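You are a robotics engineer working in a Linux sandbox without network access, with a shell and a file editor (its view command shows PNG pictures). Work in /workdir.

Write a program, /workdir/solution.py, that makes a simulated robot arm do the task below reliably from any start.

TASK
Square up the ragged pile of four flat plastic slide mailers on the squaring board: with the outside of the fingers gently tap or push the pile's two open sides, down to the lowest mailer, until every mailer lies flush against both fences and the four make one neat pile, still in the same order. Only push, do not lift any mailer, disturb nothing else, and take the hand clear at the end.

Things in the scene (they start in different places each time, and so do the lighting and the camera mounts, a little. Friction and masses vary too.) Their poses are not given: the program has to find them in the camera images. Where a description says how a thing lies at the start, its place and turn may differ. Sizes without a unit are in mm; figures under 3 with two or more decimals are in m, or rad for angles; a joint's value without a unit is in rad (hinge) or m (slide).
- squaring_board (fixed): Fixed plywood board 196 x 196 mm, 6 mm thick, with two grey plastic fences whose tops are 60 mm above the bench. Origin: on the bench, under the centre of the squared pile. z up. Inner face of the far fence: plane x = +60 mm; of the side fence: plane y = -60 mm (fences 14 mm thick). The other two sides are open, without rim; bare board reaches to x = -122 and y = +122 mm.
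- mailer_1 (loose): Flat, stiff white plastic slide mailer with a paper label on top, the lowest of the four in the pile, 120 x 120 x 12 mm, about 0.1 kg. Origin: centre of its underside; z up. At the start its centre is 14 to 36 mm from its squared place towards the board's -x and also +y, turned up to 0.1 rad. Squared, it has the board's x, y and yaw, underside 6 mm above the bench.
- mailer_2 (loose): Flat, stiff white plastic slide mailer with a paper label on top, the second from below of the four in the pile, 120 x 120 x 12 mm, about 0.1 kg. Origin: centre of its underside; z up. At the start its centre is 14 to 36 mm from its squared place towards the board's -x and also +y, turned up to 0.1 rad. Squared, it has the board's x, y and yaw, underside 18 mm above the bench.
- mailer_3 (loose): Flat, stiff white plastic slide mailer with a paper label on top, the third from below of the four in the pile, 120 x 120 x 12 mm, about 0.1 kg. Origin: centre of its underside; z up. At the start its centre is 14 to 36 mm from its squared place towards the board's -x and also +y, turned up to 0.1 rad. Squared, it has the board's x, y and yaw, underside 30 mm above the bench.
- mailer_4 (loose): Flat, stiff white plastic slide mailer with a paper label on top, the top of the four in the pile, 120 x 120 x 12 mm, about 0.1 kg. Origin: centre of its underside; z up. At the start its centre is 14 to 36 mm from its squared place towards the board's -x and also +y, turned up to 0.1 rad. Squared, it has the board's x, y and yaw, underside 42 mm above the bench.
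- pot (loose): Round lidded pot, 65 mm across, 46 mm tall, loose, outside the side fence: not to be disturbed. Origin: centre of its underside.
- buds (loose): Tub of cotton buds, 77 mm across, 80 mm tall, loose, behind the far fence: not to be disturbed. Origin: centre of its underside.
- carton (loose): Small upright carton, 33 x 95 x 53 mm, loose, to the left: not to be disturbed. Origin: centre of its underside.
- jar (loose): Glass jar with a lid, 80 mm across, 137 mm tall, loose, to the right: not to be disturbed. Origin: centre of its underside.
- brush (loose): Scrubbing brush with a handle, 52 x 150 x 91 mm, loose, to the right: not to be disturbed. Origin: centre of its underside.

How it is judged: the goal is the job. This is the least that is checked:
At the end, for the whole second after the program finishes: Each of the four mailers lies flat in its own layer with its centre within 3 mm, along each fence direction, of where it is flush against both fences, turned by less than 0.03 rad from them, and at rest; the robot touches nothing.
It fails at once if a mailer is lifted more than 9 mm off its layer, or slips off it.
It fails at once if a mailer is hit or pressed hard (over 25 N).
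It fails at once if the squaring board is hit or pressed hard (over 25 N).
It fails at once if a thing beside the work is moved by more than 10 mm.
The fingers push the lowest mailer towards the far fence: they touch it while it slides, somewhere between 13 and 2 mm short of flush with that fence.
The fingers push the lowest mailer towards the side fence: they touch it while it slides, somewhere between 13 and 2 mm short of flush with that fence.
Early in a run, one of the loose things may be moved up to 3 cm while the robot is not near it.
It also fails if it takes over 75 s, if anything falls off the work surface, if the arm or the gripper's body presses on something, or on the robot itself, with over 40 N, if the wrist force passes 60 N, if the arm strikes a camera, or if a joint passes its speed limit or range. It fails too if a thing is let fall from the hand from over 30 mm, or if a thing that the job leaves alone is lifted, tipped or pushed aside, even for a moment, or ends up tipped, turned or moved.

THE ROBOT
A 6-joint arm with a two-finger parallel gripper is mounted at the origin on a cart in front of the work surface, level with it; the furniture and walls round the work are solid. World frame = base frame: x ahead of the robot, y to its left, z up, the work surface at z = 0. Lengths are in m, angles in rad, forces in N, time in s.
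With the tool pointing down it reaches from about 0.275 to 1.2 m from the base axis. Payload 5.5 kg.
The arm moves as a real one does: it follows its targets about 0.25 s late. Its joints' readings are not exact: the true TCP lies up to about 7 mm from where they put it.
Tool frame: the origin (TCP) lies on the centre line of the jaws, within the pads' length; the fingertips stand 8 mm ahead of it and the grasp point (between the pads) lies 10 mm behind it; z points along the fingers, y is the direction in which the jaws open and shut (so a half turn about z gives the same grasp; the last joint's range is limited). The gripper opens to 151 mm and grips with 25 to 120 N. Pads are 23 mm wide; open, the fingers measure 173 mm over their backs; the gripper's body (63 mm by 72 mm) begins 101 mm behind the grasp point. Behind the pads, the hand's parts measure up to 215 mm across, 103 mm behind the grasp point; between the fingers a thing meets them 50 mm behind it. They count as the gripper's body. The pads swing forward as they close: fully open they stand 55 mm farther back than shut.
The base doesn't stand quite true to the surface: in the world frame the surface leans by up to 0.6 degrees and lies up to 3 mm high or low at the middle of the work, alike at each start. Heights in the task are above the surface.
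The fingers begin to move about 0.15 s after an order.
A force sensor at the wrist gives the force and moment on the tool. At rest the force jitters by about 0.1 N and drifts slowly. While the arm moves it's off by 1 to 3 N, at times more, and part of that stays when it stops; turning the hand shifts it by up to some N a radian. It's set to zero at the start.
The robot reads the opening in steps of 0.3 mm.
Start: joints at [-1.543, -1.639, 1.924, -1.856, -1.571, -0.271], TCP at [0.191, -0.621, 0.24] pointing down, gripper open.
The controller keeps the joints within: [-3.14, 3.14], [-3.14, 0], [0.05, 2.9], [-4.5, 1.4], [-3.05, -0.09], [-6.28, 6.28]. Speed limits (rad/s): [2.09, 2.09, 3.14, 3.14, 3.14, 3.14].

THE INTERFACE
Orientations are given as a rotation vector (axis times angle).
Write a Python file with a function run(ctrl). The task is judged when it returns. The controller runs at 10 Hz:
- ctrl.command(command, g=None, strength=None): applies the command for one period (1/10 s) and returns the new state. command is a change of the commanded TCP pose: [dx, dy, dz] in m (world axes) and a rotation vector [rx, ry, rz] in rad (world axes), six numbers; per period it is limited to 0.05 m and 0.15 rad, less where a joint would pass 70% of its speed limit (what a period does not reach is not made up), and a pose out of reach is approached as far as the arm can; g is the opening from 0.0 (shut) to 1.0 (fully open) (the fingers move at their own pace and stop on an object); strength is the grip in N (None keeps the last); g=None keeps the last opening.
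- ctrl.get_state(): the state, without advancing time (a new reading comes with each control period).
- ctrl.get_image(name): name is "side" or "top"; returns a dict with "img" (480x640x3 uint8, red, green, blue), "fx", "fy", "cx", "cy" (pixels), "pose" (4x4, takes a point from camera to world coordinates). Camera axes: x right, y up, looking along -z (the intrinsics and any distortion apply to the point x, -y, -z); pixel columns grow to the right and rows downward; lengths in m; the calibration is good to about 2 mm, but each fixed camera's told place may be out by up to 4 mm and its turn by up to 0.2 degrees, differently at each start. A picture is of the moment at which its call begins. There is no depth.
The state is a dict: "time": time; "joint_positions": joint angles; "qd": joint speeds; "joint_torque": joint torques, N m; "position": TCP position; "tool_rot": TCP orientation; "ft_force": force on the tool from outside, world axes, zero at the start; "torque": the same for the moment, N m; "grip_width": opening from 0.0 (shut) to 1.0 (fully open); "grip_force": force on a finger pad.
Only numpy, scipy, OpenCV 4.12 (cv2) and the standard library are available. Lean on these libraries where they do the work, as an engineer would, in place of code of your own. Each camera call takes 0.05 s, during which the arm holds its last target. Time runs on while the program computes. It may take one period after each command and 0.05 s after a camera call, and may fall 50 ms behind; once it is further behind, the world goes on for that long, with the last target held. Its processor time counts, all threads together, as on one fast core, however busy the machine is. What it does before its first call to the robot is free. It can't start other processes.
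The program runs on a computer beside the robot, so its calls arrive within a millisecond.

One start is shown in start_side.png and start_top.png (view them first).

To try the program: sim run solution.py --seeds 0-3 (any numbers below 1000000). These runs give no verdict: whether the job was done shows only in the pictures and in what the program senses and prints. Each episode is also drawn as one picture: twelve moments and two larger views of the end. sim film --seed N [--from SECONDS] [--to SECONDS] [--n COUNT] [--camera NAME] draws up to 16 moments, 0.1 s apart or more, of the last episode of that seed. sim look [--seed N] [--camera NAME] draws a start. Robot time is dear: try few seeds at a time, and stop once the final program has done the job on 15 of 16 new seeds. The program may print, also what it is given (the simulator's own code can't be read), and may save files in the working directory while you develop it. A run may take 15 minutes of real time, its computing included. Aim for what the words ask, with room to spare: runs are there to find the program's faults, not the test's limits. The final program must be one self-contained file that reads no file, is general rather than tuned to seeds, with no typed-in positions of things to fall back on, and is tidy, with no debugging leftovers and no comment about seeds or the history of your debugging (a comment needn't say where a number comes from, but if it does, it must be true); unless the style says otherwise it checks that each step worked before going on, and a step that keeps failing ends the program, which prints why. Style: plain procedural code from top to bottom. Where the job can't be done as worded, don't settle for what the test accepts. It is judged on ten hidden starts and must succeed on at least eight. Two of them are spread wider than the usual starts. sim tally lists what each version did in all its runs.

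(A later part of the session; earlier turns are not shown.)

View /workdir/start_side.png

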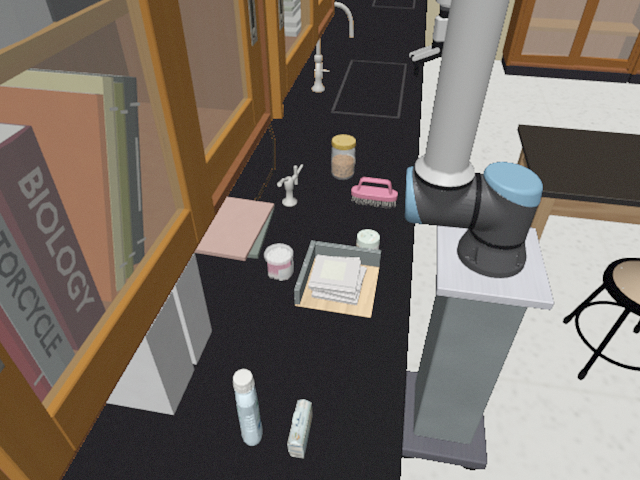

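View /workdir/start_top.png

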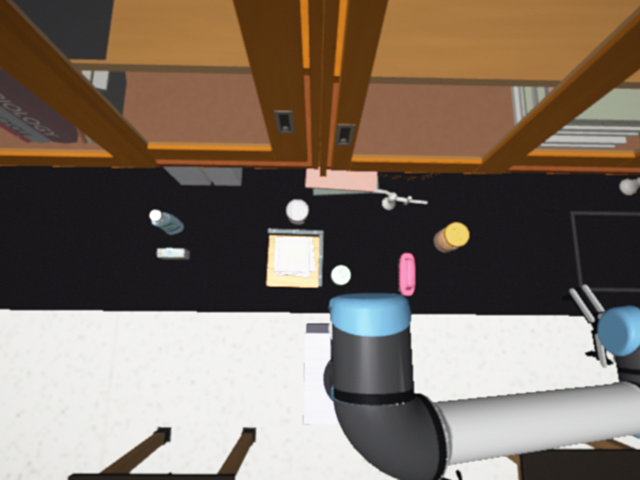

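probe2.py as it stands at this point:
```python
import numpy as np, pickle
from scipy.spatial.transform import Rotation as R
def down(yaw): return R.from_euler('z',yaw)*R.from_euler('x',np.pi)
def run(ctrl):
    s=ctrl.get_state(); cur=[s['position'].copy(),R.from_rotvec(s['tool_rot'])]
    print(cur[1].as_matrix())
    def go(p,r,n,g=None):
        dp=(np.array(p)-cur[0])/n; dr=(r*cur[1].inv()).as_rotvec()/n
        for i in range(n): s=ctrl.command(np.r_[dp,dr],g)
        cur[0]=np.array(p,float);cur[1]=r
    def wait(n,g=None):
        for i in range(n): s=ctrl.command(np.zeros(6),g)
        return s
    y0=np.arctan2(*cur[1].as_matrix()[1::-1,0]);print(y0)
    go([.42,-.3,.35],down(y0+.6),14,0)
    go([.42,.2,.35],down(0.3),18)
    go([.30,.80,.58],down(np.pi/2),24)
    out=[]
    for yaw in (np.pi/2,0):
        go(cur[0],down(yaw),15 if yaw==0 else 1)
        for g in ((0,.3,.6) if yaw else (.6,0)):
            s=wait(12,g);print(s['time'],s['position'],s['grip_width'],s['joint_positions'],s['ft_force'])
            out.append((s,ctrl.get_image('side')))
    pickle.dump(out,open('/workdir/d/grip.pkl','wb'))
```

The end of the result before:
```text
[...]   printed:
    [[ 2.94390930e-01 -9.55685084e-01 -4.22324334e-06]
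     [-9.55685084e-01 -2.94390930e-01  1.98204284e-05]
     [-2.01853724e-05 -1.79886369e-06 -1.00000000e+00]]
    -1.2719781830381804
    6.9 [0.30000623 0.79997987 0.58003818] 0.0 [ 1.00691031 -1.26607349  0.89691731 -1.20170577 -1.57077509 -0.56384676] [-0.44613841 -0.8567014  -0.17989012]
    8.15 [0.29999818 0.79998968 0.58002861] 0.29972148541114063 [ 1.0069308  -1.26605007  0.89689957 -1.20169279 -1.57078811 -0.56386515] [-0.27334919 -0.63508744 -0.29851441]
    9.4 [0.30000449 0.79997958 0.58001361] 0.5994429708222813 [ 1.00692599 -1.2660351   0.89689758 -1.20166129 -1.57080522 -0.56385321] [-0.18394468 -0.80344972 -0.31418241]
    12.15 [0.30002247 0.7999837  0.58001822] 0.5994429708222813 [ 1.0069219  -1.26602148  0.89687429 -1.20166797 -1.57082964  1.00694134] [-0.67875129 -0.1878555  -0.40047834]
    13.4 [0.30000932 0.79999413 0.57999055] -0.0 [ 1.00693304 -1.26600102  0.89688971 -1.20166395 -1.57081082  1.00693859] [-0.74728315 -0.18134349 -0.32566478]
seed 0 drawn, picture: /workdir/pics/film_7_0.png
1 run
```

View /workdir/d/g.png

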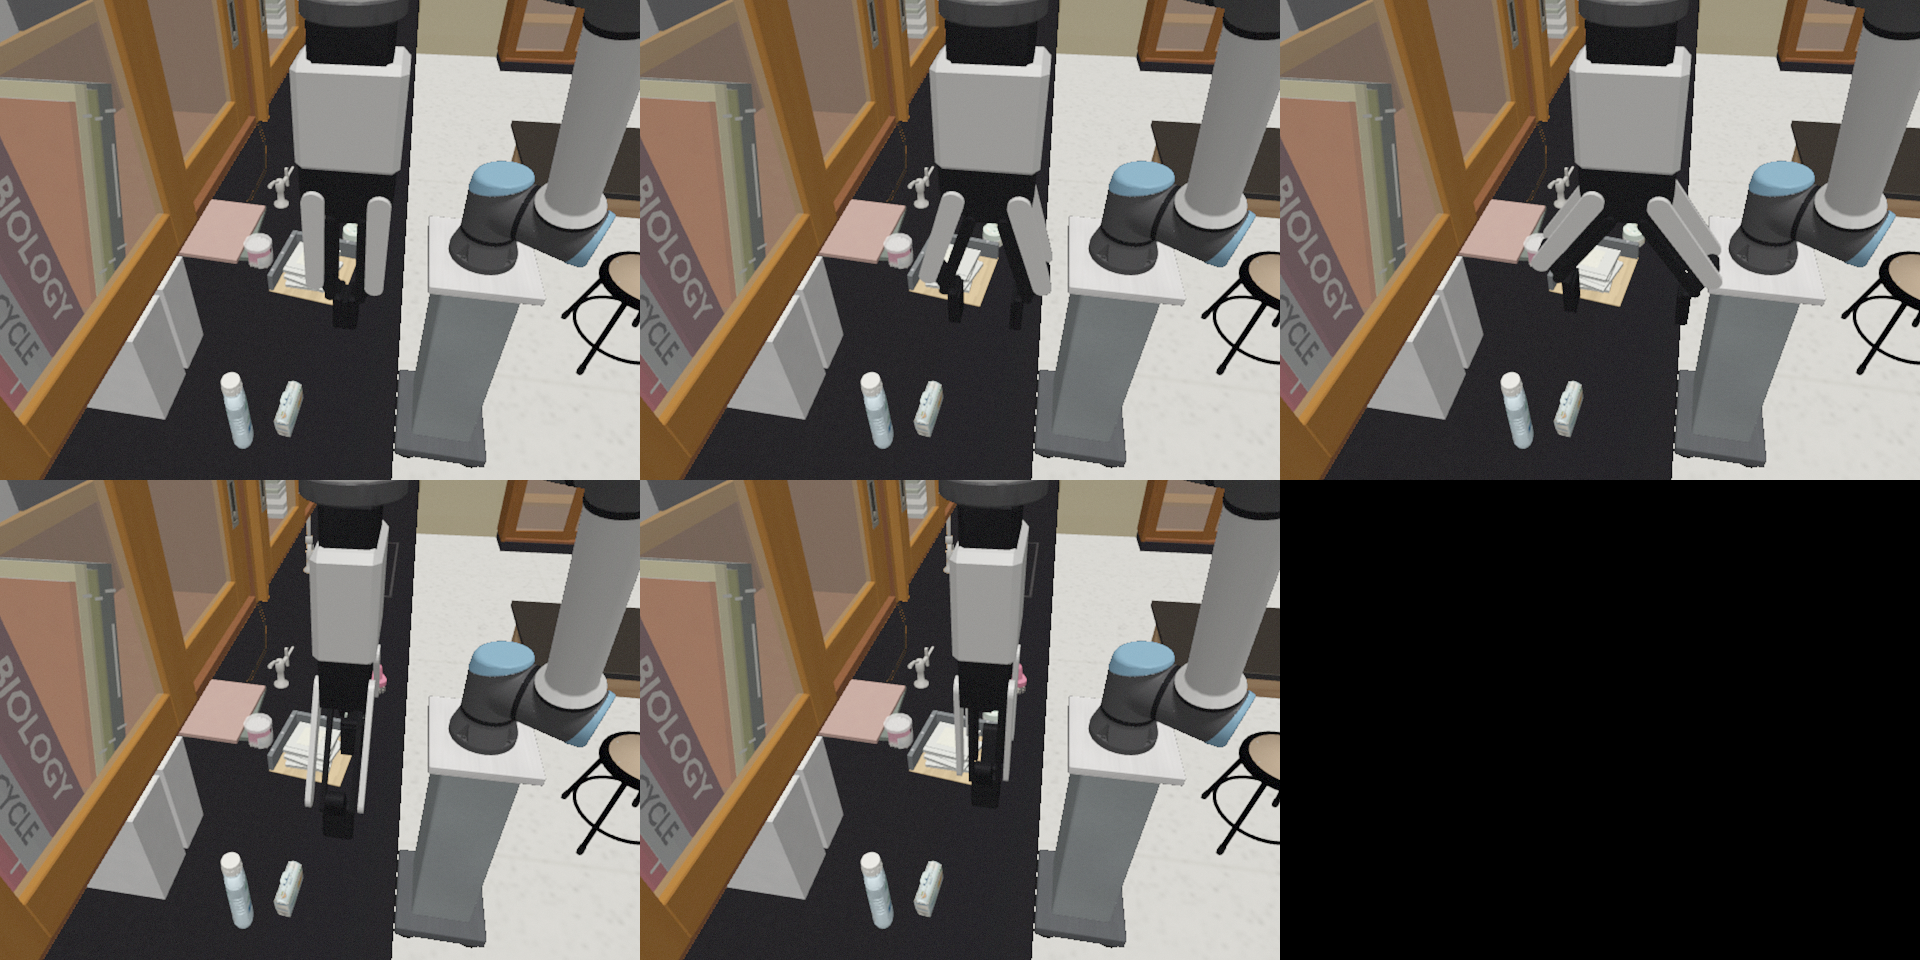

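```bash
cd /workdir; cat > g.py <<'E'
import pickle,cv2,numpy as np,sys
from scipy.spatial.transform import Rotation as R
o=pickle.load(open(sys.argv[1],'rb'))
def proj(c,P):
    T=c['pose'];q=(np.atleast_2d(P)-T[:3,3])@T[:3,:3]
    return np.c_[c['cx']+c['fx']*q[:,0]/-q[:,2],c['cy']+c['fy']*q[:,1]/q[:,2]]
t=[]
for s,c in o:
    M=R.from_rotvec(s['tool_rot']).as_matrix()
    v=c['pose'][:3,3]-s['position']
    ax=M[:,0] if abs(M[:,0]@v)<abs(M[:,1]@v) else M[:,1]
    a,b=np.meshgrid(np.arange(-.07,.07,.00025),np.arange(-.12,.03,.00025))
    P=s['position']+a.reshape(-1,1)*ax+b.reshape(-1,1)*M[:,2]
    uv=proj(c,P).astype('f4').reshape(*a.shape,2)
    im=cv2.remap(c['img'][...,::-1].copy(),uv,None,cv2.INTER_CUBIC)
    im=(255*(im/255.)**.5).astype('u1')
    for k in range(0,600,40): im[k,:,2 if k!=480 else 1]=200
    for k in range(0,560,40): im[:,k,2 if k!=280 else 1]=200
    t.append(im)
while len(t)<6:t.append(t[0]*0)
cv2.imwrite('d/g.png',np.vstack([np.hstack(t[:3]),np.hstack(t[3:6])]))
E
python3 g.py d/grip.pkl
```

View /workdir/d/g.png

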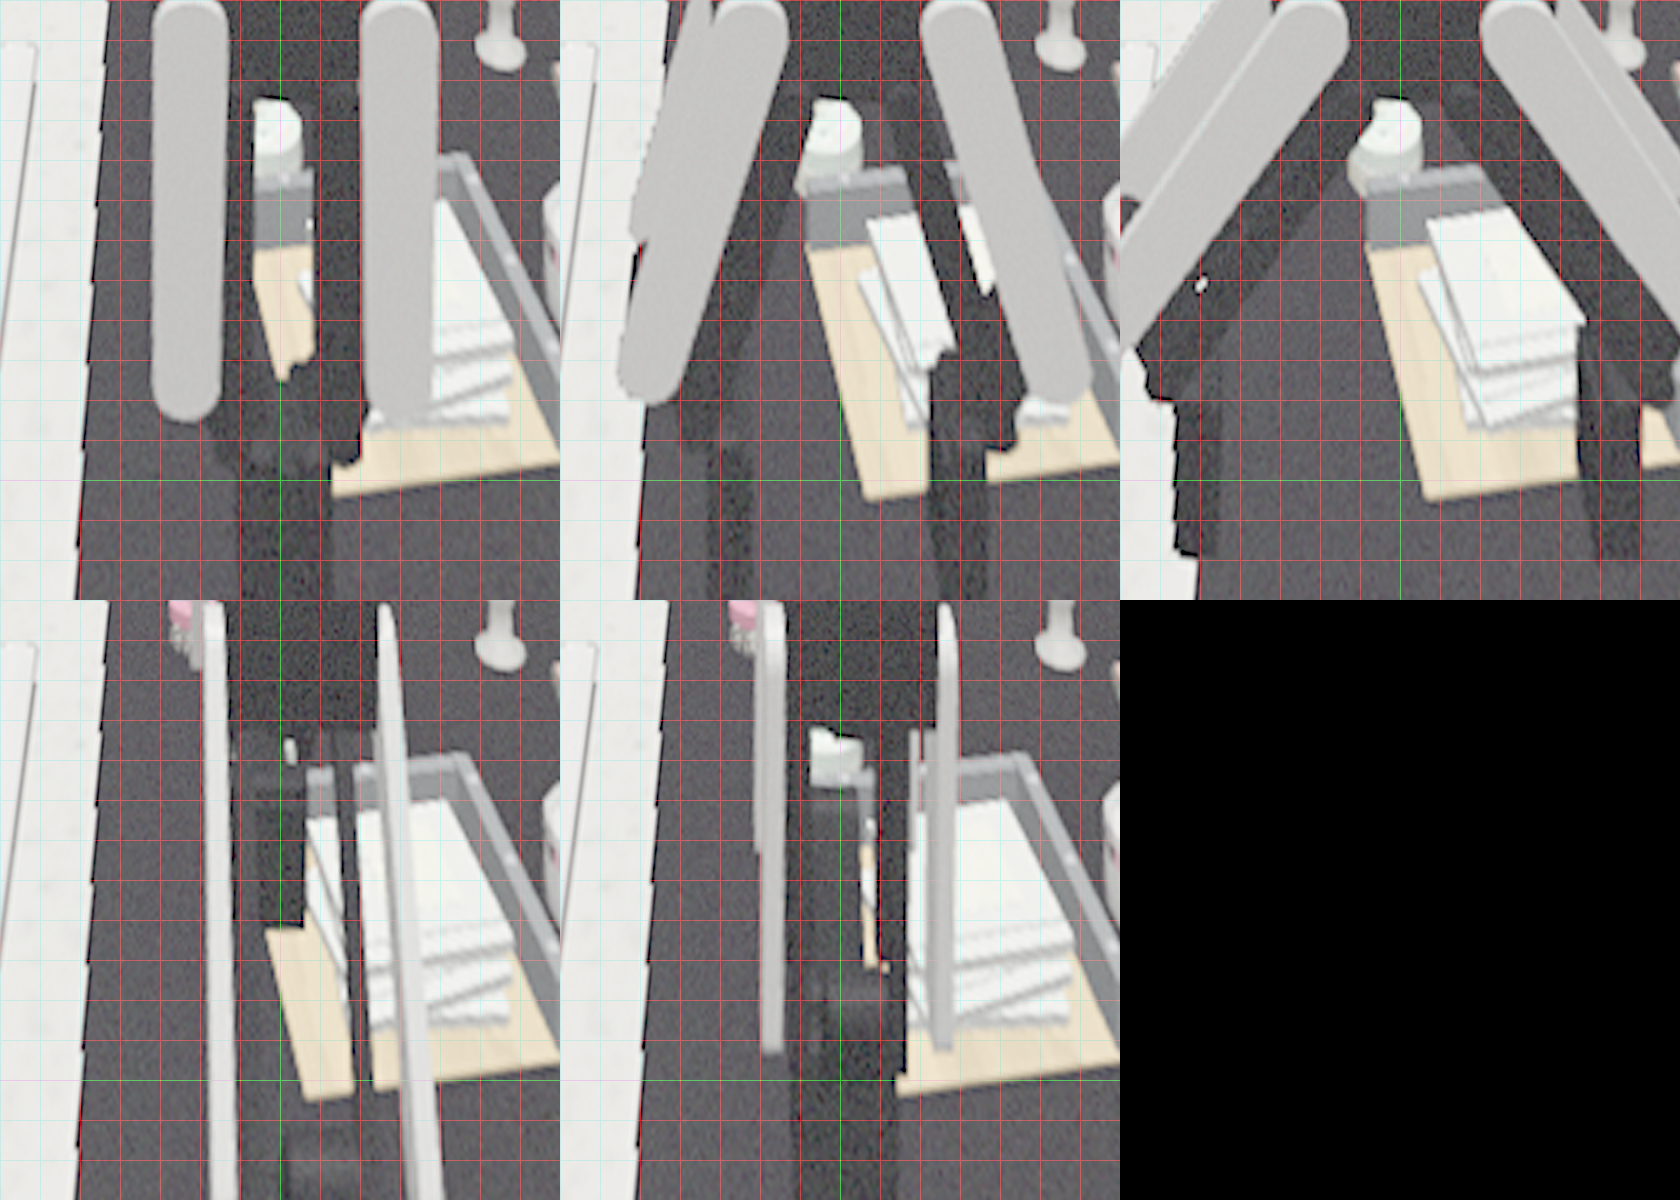

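```bash
cd /workdir; python3 - <<'E'
s=open('probe2.py').read()
i=s.index("    go([.30,.80")
s=s[:i]+'''    c=ctrl.get_image('side');T=c['pose']
    d=T[:3,:3]@np.array([.42,-.36,-1]);p=T[:3,3]+.33*d;d/=np.linalg.norm(d)
    z=np.array([0,1.,0]);z-=d*(z@d);z/=np.linalg.norm(z)
    x=-d;r=R.from_matrix(np.c_[x,np.cross(z,x),z])
    go([.25,.65,.5],down(np.pi/2),18)
    go(p,r,18)
    out=[]
    for k in (0,1):
        if k: go(p,r*R.from_euler('z',np.pi/2),15)
        for g in ((0,.3,.6) if k==0 else (.6,.3,0)):
            s=wait(11,g);print(s['time'],s['position'],s['grip_width'],s['joint_positions'],s['ft_force'])
            out.append((s,ctrl.get_image('side')))
    pickle.dump(out,open('/workdir/d/grip2.pkl','wb'))
'''
open('probe3.py','w').write(s)
E
sim run probe3.py --seeds 0; sed -i 's/np.arange(-.12,.03,/np.arange(-.09,.06,/; s/k!=480/k!=360/' g.py; python3 g.py d/grip2.pkl
```

View /workdir/d/g.png

```text
seed 0: ran (16.55 s)
  peaks (forces smoothed over 0.04 s; joint_speed as a share of its limit): {'wrist_N': 1.94, 'joint_speed': 0.33}
  printed:
    [[ 2.94390930e-01 -9.55685084e-01 -4.22324334e-06]
     [-9.55685084e-01 -2.94390930e-01  1.98204284e-05]
     [-2.01853724e-05 -1.79886369e-06 -1.00000000e+00]]
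    -1.2719781830381804
    7.95 [0.16419671 0.90471257 0.60495539] 0.0 [ 0.90042457 -1.658507    1.8042161  -2.5658826  -0.84708085 -0.14557709] [-0.02435472 -0.5700881  -0.69552432]
    9.1 [0.16415329 0.90471676 0.60498657] 0.29972148541114063 [ 0.90044969 -1.6585242   1.80423914 -2.56597492 -0.84702548 -0.14553412] [-0.08443207 -0.51342322 -0.65517629]
    10.25 [0.164182   0.90471404 0.60495014] 0.5994429708222813 [ 0.90042779 -1.6585095   1.80426494 -2.56598005 -0.84704736 -0.14555157] [-0.1868946  -0.73785813 -0.48054904]
    12.9 [0.16418222 0.90472704 0.60498396] 0.5994429708222813 [ 0.90044662 -1.65849765  1.80419427 -2.56593547 -0.84707247  1.42512713] [-0.5853056   0.09143808  0.31198468]
    14.05 [0.16417989 0.90473057 0.6049488 ] 0.29972148541114063 [ 0.90045623 -1.65848018  1.80421282 -2.56592625 -0.84708531  1.42523049] [-0.78171657  0.03216017  0.26651013]
    15.2 [0.16418702 0.90472178 0.60496755] 0.0 [ 0.9004419  -1.65850285  1.80422444 -2.56595987 -0.84708337  1.42523092] [-0.79559479 -0.15783979  0.28324109]
seed 0 drawn, picture: /workdir/pics/film_8_0.png
1 run
```

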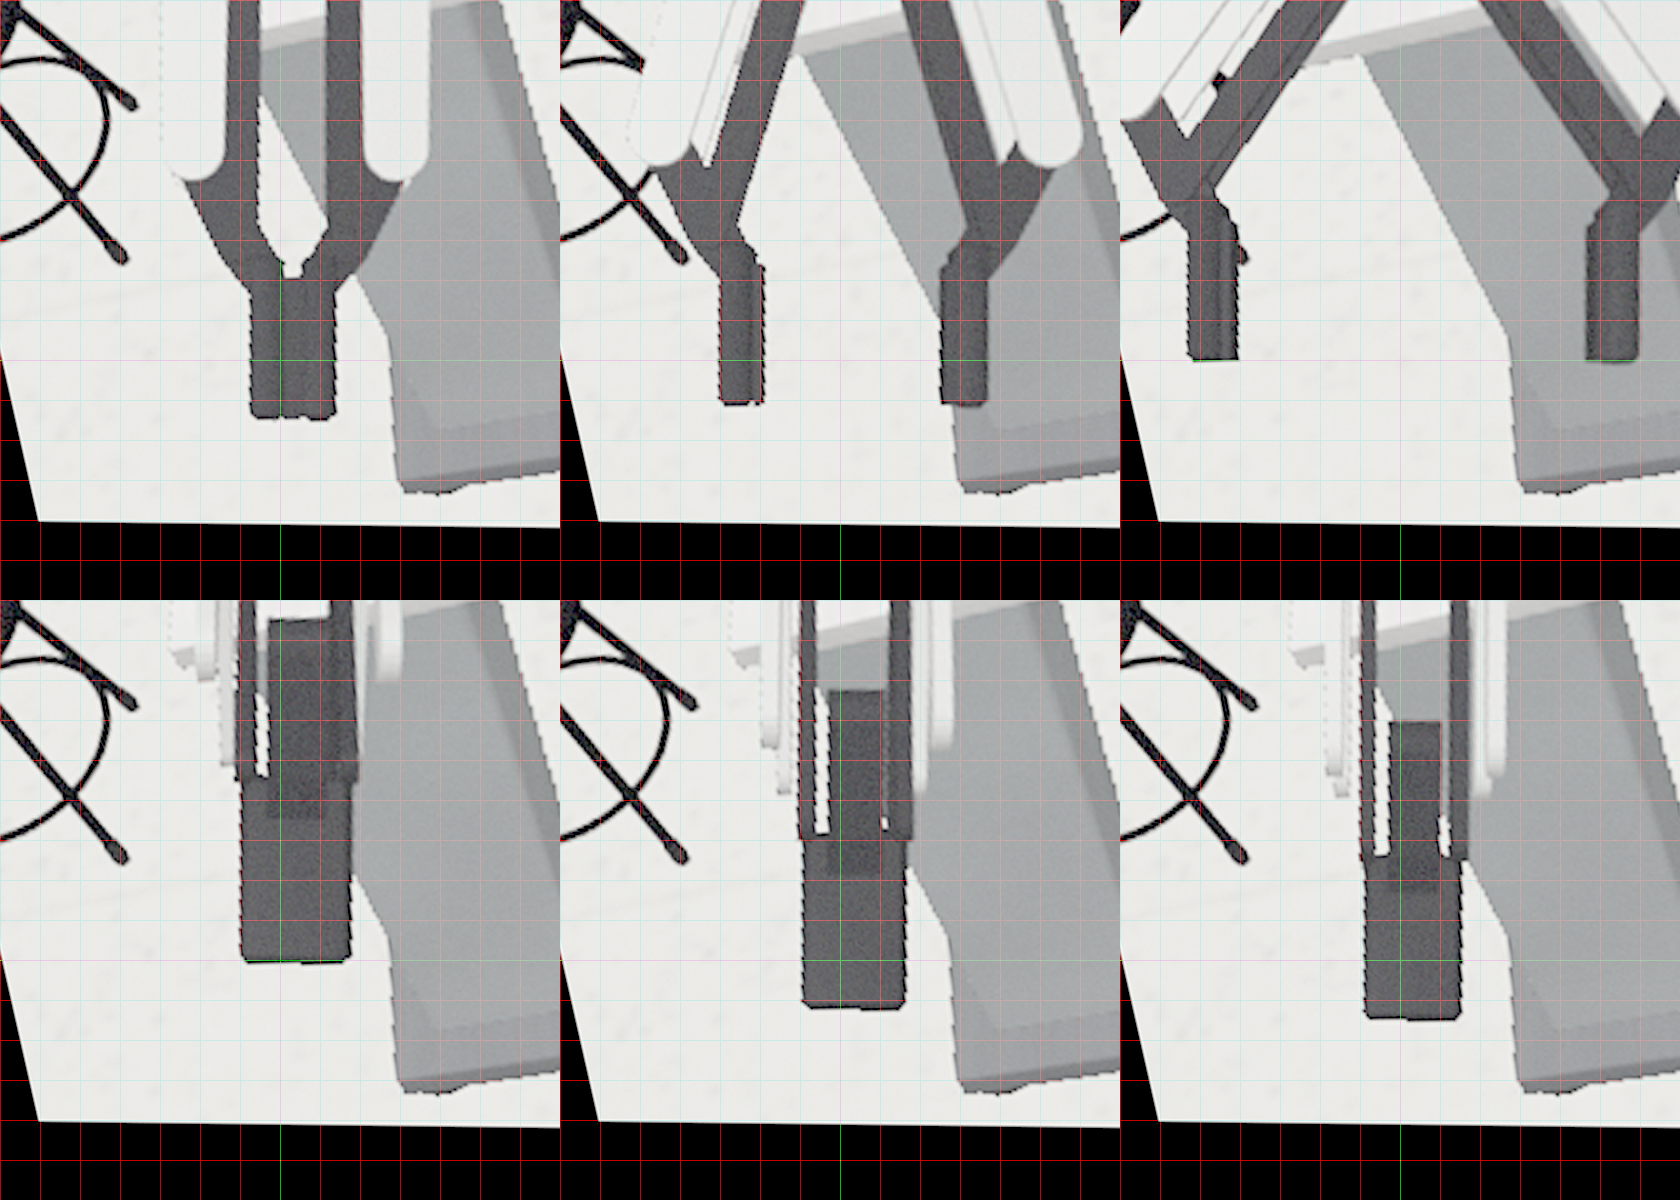

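```bash
cd /workdir; cat > vis.py <<'E'
import cv2
import numpy as np
from scipy.ndimage import gaussian_filter1d
from scipy.optimize import least_squares

BOARD_TOP = 0.006
PILE_TOP = 0.054
FENCE_TOP = 0.060
HALF = 0.060            # half a mailer; also the fences' inner faces
FENCE_OUT = 0.074
BOARD_OUT = 0.122


def to_world(board, points):
    """Board-frame points (..., 3) in the world; board is (x, y, yaw)."""
    c, s = np.cos(board[2]), np.sin(board[2])
    return np.asarray(points) @ np.array([[c, s, 0], [-s, c, 0], [0, 0, 1]]) + [board[0], board[1], 0]


def sample(cam, points):
    """Colours that a camera sees at a grid (rows, columns, 3) of world points."""
    q = (points - cam["pose"][:3, 3]) @ cam["pose"][:3, :3]
    u = cam["cx"] - cam["fx"] * q[..., 0] / q[..., 2]
    v = cam["cy"] + cam["fy"] * q[..., 1] / q[..., 2]
    return cv2.remap(cam["img"], u.astype(np.float32), v.astype(np.float32), cv2.INTER_LINEAR).astype(np.float32)


def grid(xs, ys, z):
    x, y = np.meshgrid(xs, ys, indexing="ij")
    return np.dstack([x, y, np.full_like(x, z)])


def find_square(cam):
    """Centre and turn (modulo a quarter) of a plywood square with a white middle."""
    cell = 0.004
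    xs, ys = np.arange(0.05, 0.85, cell), np.arange(-0.55, 0.75, cell)
    rgb = sample(cam, grid(xs, ys, BOARD_TOP))
    wood = np.clip((np.minimum(rgb[..., 0], rgb[..., 1]) - rgb[..., 2] - 15) / 25, 0, 1)
    white = np.clip((rgb.min(axis=2) - 100) / 60, 0, 1) * (1 - wood)
    seen = np.dstack([wood, white])
    offsets = np.arange(-32, 33) * cell
    best = (-1.0, None, None)
    for yaw in np.arange(0, np.pi / 2, 0.05):
        ring = np.abs(to_world((0, 0, -yaw), grid(offsets, offsets, 0))).max(axis=2)
        model = np.dstack([(ring > 0.066) & (ring < 0.091), ring <= 0.066]).astype(np.float32)
        _, score, _, (col, row) = cv2.minMaxLoc(cv2.matchTemplate(seen, model, cv2.TM_CCOEFF_NORMED))
        if score > best[0]:
            best = (score, np.array([xs[row + 32], ys[col + 32]]), yaw)
    return best


def edge_offsets(cam, board, normal, distance, height, stations, reach, channel):
    """Where brightness falls most steeply across an edge, outwards of where it is expected."""
    step = 0.0005
    across = np.arange(-reach - 0.004, reach + 0.004, step)
    along = (stations[:, None] + np.linspace(-0.006, 0.006, 5)).ravel()
    points = grid(along, distance + across, height)
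    points[..., :2] = points[..., :1] * np.abs(normal[::-1]) + points[..., 1:2] * normal
    profile = sample(cam, to_world(board, points))[..., channel].reshape(len(stations), 5, -1).mean(axis=1)
    fall = -gaussian_filter1d(profile, 3, axis=1, order=1)[:, 8:-8]
    return across[8:-8][fall.argmax(axis=1)], fall.max(axis=1)


def fit_board(cams, board):
    """Fit the outline (open edges, fence tops); returns the pose and the share of it that was seen."""
    outline = [((-1, 0), BOARD_OUT, BOARD_TOP, (-0.045, 0.110)), ((0, 1), BOARD_OUT, BOARD_TOP, (-0.110, 0.045)),
               ((1, 0), FENCE_OUT, FENCE_TOP, (-0.060, 0.110)), ((0, -1), FENCE_OUT, FENCE_TOP, (-0.110, 0.060))]
    for reach in (0.014, 0.010, 0.008):
        rows, offsets, clear = [], [], []
        for cam in cams:
            for normal, distance, height, span in outline:
                stations = np.linspace(*span, 12)
                offset, fall = edge_offsets(cam, board, np.array(normal), distance, height, stations, reach, 0)
                rows += [(normal[0], normal[1], t * (normal[1] - normal[0])) for t in stations]
                offsets += list(offset)
                clear += list(fall > 1.5)
        rows, offsets, clear = np.array(rows), np.array(offsets), np.array(clear)
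        fit = least_squares(lambda d: (rows @ d - offsets) * clear, np.zeros(3), loss="soft_l1", f_scale=0.002,
                            x_scale=[1, 1, 10], gtol=None, xtol=1e-4)
        board = np.r_[to_world(board, [fit.x[0], fit.x[1], 0])[:2], board[2] + fit.x[2]]
    return board, np.mean(clear & (np.abs(fit.fun) < 0.005))


def find_board(top, side):
    score, centre, turn = find_square(top)
    fits = []
    for yaw in turn + np.arange(-2, 2) * np.pi / 2:
        shift = (BOARD_OUT - HALF) / 2
        origin = to_world((*centre, yaw), [shift, -shift, 0])
        fits.append(fit_board((top, side), np.r_[origin[:2], yaw]))
    print(round(score,2),[round(f[1],2) for f in fits])
    return max(fits, key=lambda fit: fit[1])
E
cat > tv.py <<'E'
import pickle,glob,time
from vis import *
t=[]
for f in sorted(glob.glob('d/p*.pkl')):
    o=pickle.load(open(f,'rb'));top,side=o['top'][0],o['side'][0]
    t0=time.process_time();b,q=find_board(top,side);print(b.round(4),q,time.process_time()-t0)
    for c in(top,side):print('   ',((fit_board([c],b)[0]-b)*1000).round(1))
    print('   r',np.hypot(*to_world(b,[-.135,.025,0])[:2]))
    g=np.arange(.1,-.16,-.001);h=np.arange(.16,-.1,-.001)
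    col=[]
    for c in(top,side):
      for z in(.006,.06):
        im=sample(c,to_world(b,grid(g,h,z))).astype('u1')[...,::-1].copy()
        cv2.rectangle(im,(38,26),(234,222),(0,0,255));col.append(im)
    t.append(np.vstack(col))
cv2.imwrite('d/a.png',np.hstack(t))
E
python3 tv.py
```

View /workdir/d/a.png

```text
0.73 [np.float64(0.47), np.float64(0.61), np.float64(0.77), np.float64(0.58)]
[0.4833 0.1792 1.4266] 0.7708333333333334 0.8797073920000003
    [ 3.6 -0.6  7.3]
    [-3.6  2.   6.8]
   r 0.4418547016138025
0.81 [np.float64(0.33), np.float64(0.72), np.float64(0.97), np.float64(0.8)]
[0.4655 0.2192 0.6552] 0.96875 0.831108865
    [-1.   0.9  0.6]
    [ 1.2 -1.1 -1.6]
   r 0.37731718552828214
0.77 [np.float64(0.55), np.float64(0.75), np.float64(0.97), np.float64(0.74)]
[0.4569 0.0403 0.3425] 0.96875 0.8363657480000004
    [-0.2 -0.6  3. ]
    [-0.4  1.7 -3.9]
   r 0.32184033815476004
0.79 [np.float64(0.68), np.float64(0.74), np.float64(0.8), np.float64(0.78)]
[0.471  0.2165 1.5043] 0.8020833333333334 0.8378290780000004
    [-0.5 -1.3 -2.4]
    [  1.1   4.6 -18.5]
   r 0.44498659474064706
0.79 [np.float64(0.44), np.float64(0.75), np.float64(1.0), np.float64(0.73)]
[0.3842 0.3268 0.0929] 1.0 0.8424246200000001
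    [-0.1 -2.8 -3.3]
    [-0.1  3.   0. ]
   r 0.41987346765223793
0.76 [np.float64(0.71), np.float64(0.97), np.float64(0.74), np.float64(0.49)]
[ 0.3859  0.2544 -0.0832] 0.96875 0.8497187759999996
    [-2.4 -0.2 -1.3]
    [2.1 0.4 2.8]
   r 0.3855823649573252
```

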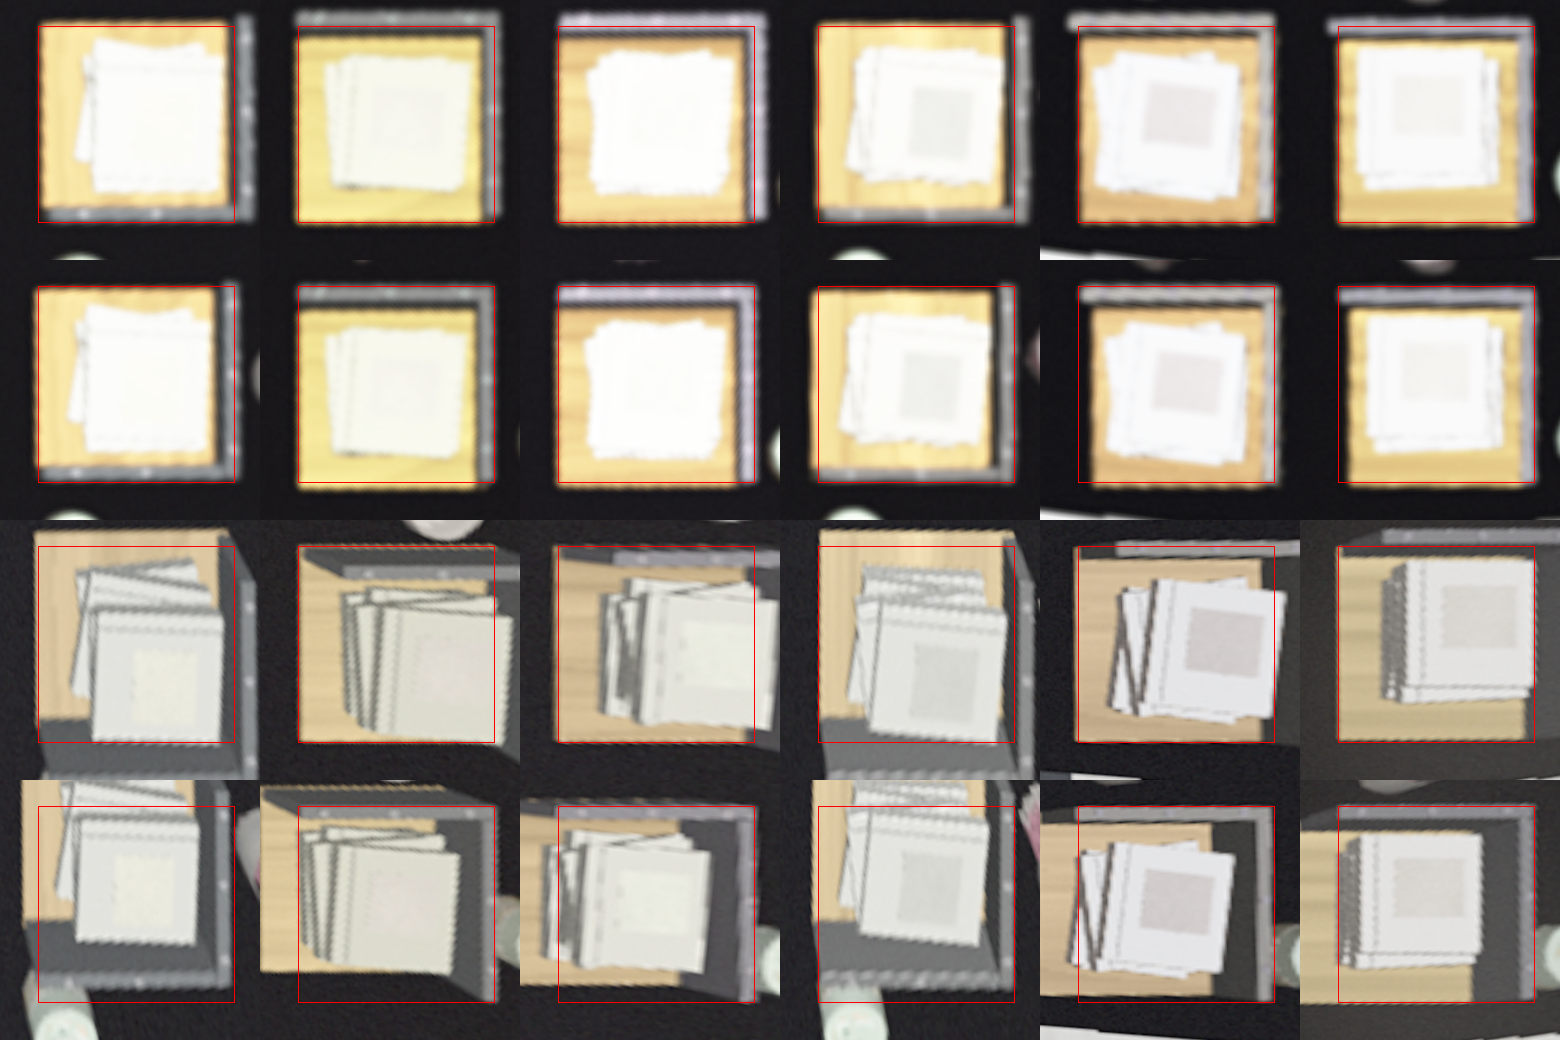

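```bash
cd /workdir; python3 - <<'E'
s=open('vis.py').read()
s=s[:s.index('def fit_board')]+'''def fit_board(cam, board):
    """Fit the board's outline in one picture; returns the pose and the share of the outline seen."""
    open_edges = [((-1, 0), BOARD_OUT, BOARD_TOP, (-0.045, 0.110)), ((0, 1), BOARD_OUT, BOARD_TOP, (-0.110, 0.045))]
    fence_edges = [((1, 0), FENCE_OUT, FENCE_TOP, (-0.060, 0.110)), ((0, -1), FENCE_OUT, FENCE_TOP, (-0.110, 0.060))]
    for edges, reach in ((open_edges, 0.020), (open_edges + fence_edges, 0.007), (open_edges + fence_edges, 0.005)):
        rows, offsets, clear = [], [], []
        for normal, distance, height, span in edges:
            stations = np.linspace(*span, 12)
            offset, fall = edge_offsets(cam, board, np.array(normal), distance, height, stations, reach, 0)
            rows += [(normal[0], normal[1], t * (normal[1] - normal[0])) for t in stations]
            offsets += list(offset)
            clear += list(fall > 1.5)
        rows, offsets, clear = np.array(rows), np.array(offsets), np.array(clear)
        fit = least_squares(lambda d: 1000 * (rows @ d - offsets) * clear, np.zeros(3), loss="soft_l1", x_scale="jac")
        board = np.r_[to_world(board, [fit.x[0], fit.x[1], 0])[:2], board[2] + fit.x[2]]
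    return board, np.mean(clear & (np.abs(fit.fun) < 2.5))


def fence_evidence(cam, board):
    """Share of the fence tops' expected places that look grey: neither bench nor plywood."""
    along, across = np.linspace(-0.11, 0.06, 18), np.linspace(HALF - 0.002, FENCE_OUT + 0.002, 7)
    tops = np.vstack([grid(along, -across, FENCE_TOP), grid(across, -along, FENCE_TOP).swapaxes(0, 1)])
    rgb = sample(cam, to_world(board, tops))
    grey = np.where(rgb[..., 0] - rgb[..., 2] < 20, rgb[..., 2], 0)
    return np.mean(np.sort(grey, axis=1)[:, -3] > 65)


def find_board(top, side):
    score, centre, turn = find_square(top)
    shift = (BOARD_OUT - HALF) / 2
    guesses = [np.r_[to_world((*centre, yaw), [shift, -shift, 0])[:2], yaw] for yaw in turn + np.arange(-2, 2) * np.pi / 2]
    guess = max(guesses, key=lambda g: fence_evidence(top, g) + fence_evidence(side, g))
    print(round(score,2),[(round(float(fence_evidence(top, g)),2),round(float(fence_evidence(side, g)),2)) for g in guesses])
    a,qa=fit_board(top,guess);b,qb=fit_board(side,a)
    print(qa,qb,((a-guess)*1000).round(1),((b-a)*1000).round(1))
    return (a+b)/2,min(qa,qb)
'''
s=s.replace('np.pi / 2, 0.05)','np.pi / 2, 0.08)')
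open('vis.py','w').write(s)
E
sed -i '/for c in(top,side):print/d' tv.py; python3 tv.py
```

View /workdir/d/a.png

```text
0.72 [(0.5, 0.42), (0.83, 0.36), (0.36, 0.61), (0.03, 0.61)]
1.0 0.9375 [-9.1  5.5 71. ] [-5.7 12.8  0.5]
[ 0.4779  0.1412 -0.1395] 0.9375 0.540254099
   r 0.3936782631379354
0.82 [(0.0, 0.06), (0.53, 0.53), (1.0, 1.0), (0.56, 0.56)]
1.0 0.9166666666666666 [-8.9  0.4 15. ] [ 2.1 -2.  -2.2]
[0.4656 0.2191 0.6539] 0.9166666666666666 0.5189083419999998
   r 0.3773168617461189
0.77 [(0.0, 0.33), (0.53, 0.5), (1.0, 1.0), (0.56, 0.86)]
1.0 0.75 [-4.5  5.3 25.7] [-0.4  3.  -5.2]
[0.4565 0.0411 0.3431] 0.75 0.5102017589999996
   r 0.32151432809651304
0.78 [(0.5, 0.31), (1.0, 0.67), (0.53, 0.89), (0.03, 0.44)]
0.9583333333333334 0.9166666666666666 [-5.3  3.4 59.5] [ 1.5 13.  -3. ]
[ 0.4682  0.1771 -0.0728] 0.9166666666666666 0.5083852709999999
   r 0.39666101075563
0.79 [(0.0, 0.19), (0.5, 0.5), (1.0, 1.0), (0.5, 0.69)]
1.0 0.9791666666666666 [-3.3 -1.6  9.9] [0.  5.8 2.8]
[0.3841 0.3269 0.0913] 0.9791666666666666 0.5014518539999999
   r 0.42005171293127347
0.76 [(0.5, 0.64), (0.89, 1.0), (0.36, 0.56), (0.0, 0.14)]
1.0 0.9375 [-11.9  -3.3 -33.4] [4.6 0.6 3.5]
[ 0.3858  0.2545 -0.0824] 0.9375 0.5061828789999998
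   r 0.3854698038084032
```

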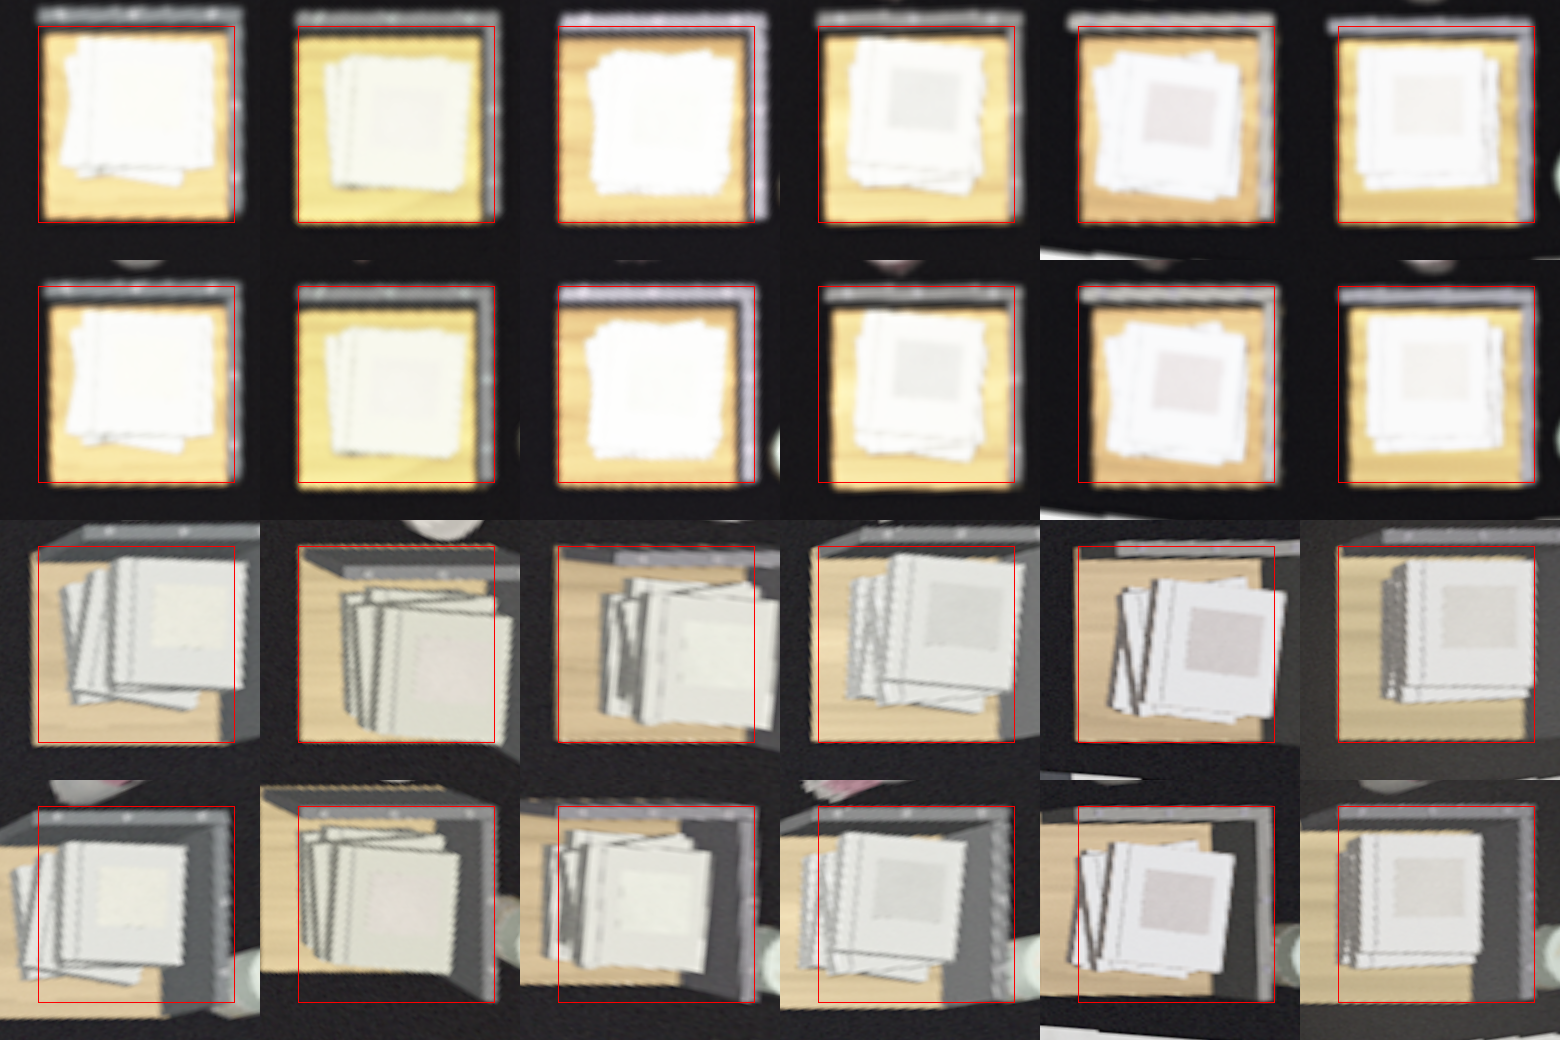

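```bash
cd /workdir; python3 - <<'E'
s=open('vis.py').read()
s=s[:s.index('def find_board')]+'''def find_board(top, side):
    score, centre, turn = find_square(top)
    shift = (BOARD_OUT - HALF) / 2
    fits = [fit_board(top, np.r_[to_world((*centre, yaw), [shift, -shift, 0])[:2], yaw])
            for yaw in turn + np.arange(-2, 2) * np.pi / 2]
    a, qa = max(fits, key=lambda fit: fit[1] + fence_evidence(top, fit[0]))
    print(round(score,2),[(round(float(f[1]),2),round(float(fence_evidence(top, f[0])),2)) for f in fits])
    b,qb=fit_board(side,a)
    print(qa,qb,a.round(4),((b-a)*1000).round(1))
    return (a+b)/2,min(qa,qb)
'''
s=s.replace("seen = np.dstack([wood, white])","seen = np.dstack([wood + white, 0.4 * wood])")
s=s.replace("model = np.dstack([(ring > 0.066) & (ring < 0.091), ring <= 0.066])","model = np.dstack([ring < 0.091, 0.4 * ((ring > 0.066) & (ring < 0.091))])")
open('vis.py','w').write(s)
open('e1.py','w').write(s+'''
from scipy.spatial.transform import Rotation as R
import pickle
def down(yaw): return R.from_euler('z',yaw)*R.from_euler('x',np.pi)
def run(ctrl):
    log=[]
    b,_=find_board(ctrl.get_image('top'),ctrl.get_image('side'))
    s=ctrl.get_state(); cur=[s['position'].copy(),R.from_rotvec(s['tool_rot'])]
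    def cmd(d,r=np.zeros(3)):
        s=ctrl.command(np.r_[d,r],.3);cur[0]=cur[0]+d;log.append((cur[0].copy(),s));return s
    def go(p,r,n):
        dp=(np.array(p)-cur[0]); dr=(r*cur[1].inv()).as_rotvec()
        for w in np.diff((1-np.cos(np.linspace(0,np.pi,n+1)))/2): cmd(dp*w,dr*w)
        cur[1]=r
    def wait(n):
        for i in range(n): s=cmd(np.zeros(3))
        return s
    def guard(d,v,L,th,name):
        f0=wait(4)['ft_force'];k=len(log)
        for i in range(int(L/v*10)):
            s=cmd(d*v/10)
            if (f0-s['ft_force'])@d>th:break
        p=s['position'].copy()
        cmd(p-d*.0005-cur[0]);wait(5)
        print(name,s['time'],(to_world((0,0,-b[2]),p-[b[0],b[1],0])*1000).round(2))
        print('  F',np.array([(f0-s['ft_force'])@d for c,s in log[k:]]).round(1).tolist()[-40:])
        print('  p',np.array([(s['position']-p)@d*1000 for c,s in log[k:]]).round(2).tolist()[-12:])
        print('  c',np.array([(c-p)@d*1000 for c,s in log[k:]]).round(2).tolist()[-12:], (s['ft_force']-f0).round(1))
        return p
    ry=down(b[2]-np.pi/2);rx=down(b[2]);W=lambda *p:to_world(b,p)
    ex=W(1,0,0)-W(0,0,0);ey=W(0,1,0)-W(0,0,0)
    go([.42,-.15,.26],ry,14);go(W(-.025,.025,.2),ry,12);go(W(-.025,.025,.08),ry,10)
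    z=guard(np.array([0,0,-1.]),.004,.035,3,'top')[2]-.048+.004
    go(W(-.025,.025,z+.06),ry,5);go(W(-.025,.135,z+.06),ry,10);go(W(-.025,.135,z),ry,10);wait(2)
    go(W(-.025,.09,z),ry,20)
    p=guard(-ey,.004,.035,6,'y')
    go(p+ey*.015,ry,5);go(cur[0]+[0,0,.065],ry,8);go(W(-.135,.008,z+.065),rx,18);go(W(-.135,.008,z),rx,10);wait(2)
    go(W(-.09,.008,z),rx,20)
    p=guard(ex,.004,.035,6,'x')
    for h in (.004,.008,.012,.02,.035):
        go(p-ex*.003+[0,0,h-.004],rx,4);go(p-ex*.003+[0,0,h],rx,3);guard(ex,.002,.008,6,'x%g'%h)
    go(cur[0]-ex*.015,rx,5);go(cur[0]+[0,0,.2],rx,10);go([.42,-.3,.26],rx,15);wait(4)
    pickle.dump((b,log,ctrl.get_image('top'),ctrl.get_image('side')),open('/workdir/d/e1.pkl','wb'))
''')
E
python3 tv.py;  sim run e1.py --seeds 0
```

```text
0.86 [(1.0, 0.5), (1.0, 1.0), (0.98, 0.53), (0.98, 0.06)]
1.0 0.9375 [ 0.4807  0.1348 -0.1389] [-5.7 12.8  0.2]
[ 0.4779  0.1412 -0.1388] 0.9375 0.542979683
   r 0.3936172546911245
0.86 [(0.48, 0.0), (0.94, 0.53), (1.0, 1.0), (0.65, 0.5)]
1.0 0.9166666666666666 [0.4645 0.22   0.6549] [ 2.1 -2.  -1.8]
[0.4656 0.219  0.654 ] 0.9166666666666666 0.546155425
   r 0.37731978923157367
0.82 [(0.0, 0.0), (0.5, 0.53), (1.0, 1.0), (0.48, 0.53)]
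1.0 0.75 [0.4567 0.0396 0.3454] [-0.4  3.1 -5.1]
[0.4565 0.0411 0.3429] 0.75 0.546981063
   r 0.321502668440138
0.86 [(0.98, 0.5), (0.96, 1.0), (0.73, 0.53), (0.69, 0.03)]
0.9583333333333334 0.9166666666666666 [ 0.4674  0.1706 -0.0712] [ 1.6 13.  -2.8]
[ 0.4682  0.1771 -0.0726] 0.9166666666666666 0.5448737939999999
   r 0.39666100647416586
0.86 [(0.29, 0.0), (0.5, 0.5), (1.0, 1.0), (0.75, 0.53)]
1.0 0.9791666666666666 [0.3841 0.324  0.0899] [0.  5.8 2.6]
[0.3841 0.3269 0.0913] 0.9791666666666666 0.5463304600000001
   r 0.4200837375026706
0.84 [(0.5, 0.5), (1.0, 1.0), (0.71, 0.53), (0.0, 0.03)]
1.0 0.9375 [ 0.3835  0.2542 -0.085 ] [4.7 0.7 4.7]
[ 0.3858  0.2546 -0.0826] 0.9375 0.5596058229999996
   r 0.38551658226116575
seed 0: stopped at 15.32 s: the arm or the gripper's body pressed on something with over 40 N (gripper body on mailer_4_c0) (15.32 s, 0.28 s of it while the program computed)
  peaks (forces smoothed over 0.04 s; joint_speed as a share of its limit): {'wrist_N': 40.73, 'joint_speed': 0.45}
  printed:
    0.86 [(1.0, 0.5), (1.0, 1.0), (0.98, 0.53), (0.96, 0.06)]
    1.0 0.9375 [ 0.4808  0.1348 -0.1389] [-5.7 12.8  0.8]
    top 9.275 [-33.16  -1.04  60.59]
      F [0.6, 0.5, 0.5, 0.3, 0.1, 0.5, 0.4, 0.6, 0.4, 0.5, 0.6, 0.5, 0.5, 0.2, 0.3, 0.2, 0.2, 0.3, 0.3, 0.4, 0.3, 0.4, 0.5, 0.5, 0.5, 0.8, 0.5, 0.5, 0.5, 0.3, 0.8, 0.7, 2.5, 9.4, 7.7, 7.4, 6.5, 7.2, 6.7, 7.4]
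      p [-1.7, -1.34, -0.9, -0.52, -0.12, 0.0, 0.02, 0.02, 0.0, -0.02, -0.03, -0.03]
      c [-1.81, -1.41, -1.01, -0.61, -0.21, 0.19, -0.5, -0.5, -0.5, -0.5, -0.5, -0.5] [-2.5 -0.1  9.4]
seed 0 drawn, picture: /workdir/pics/film_9_0.png
1 run
```

View /workdir/pics/film_9_0.png

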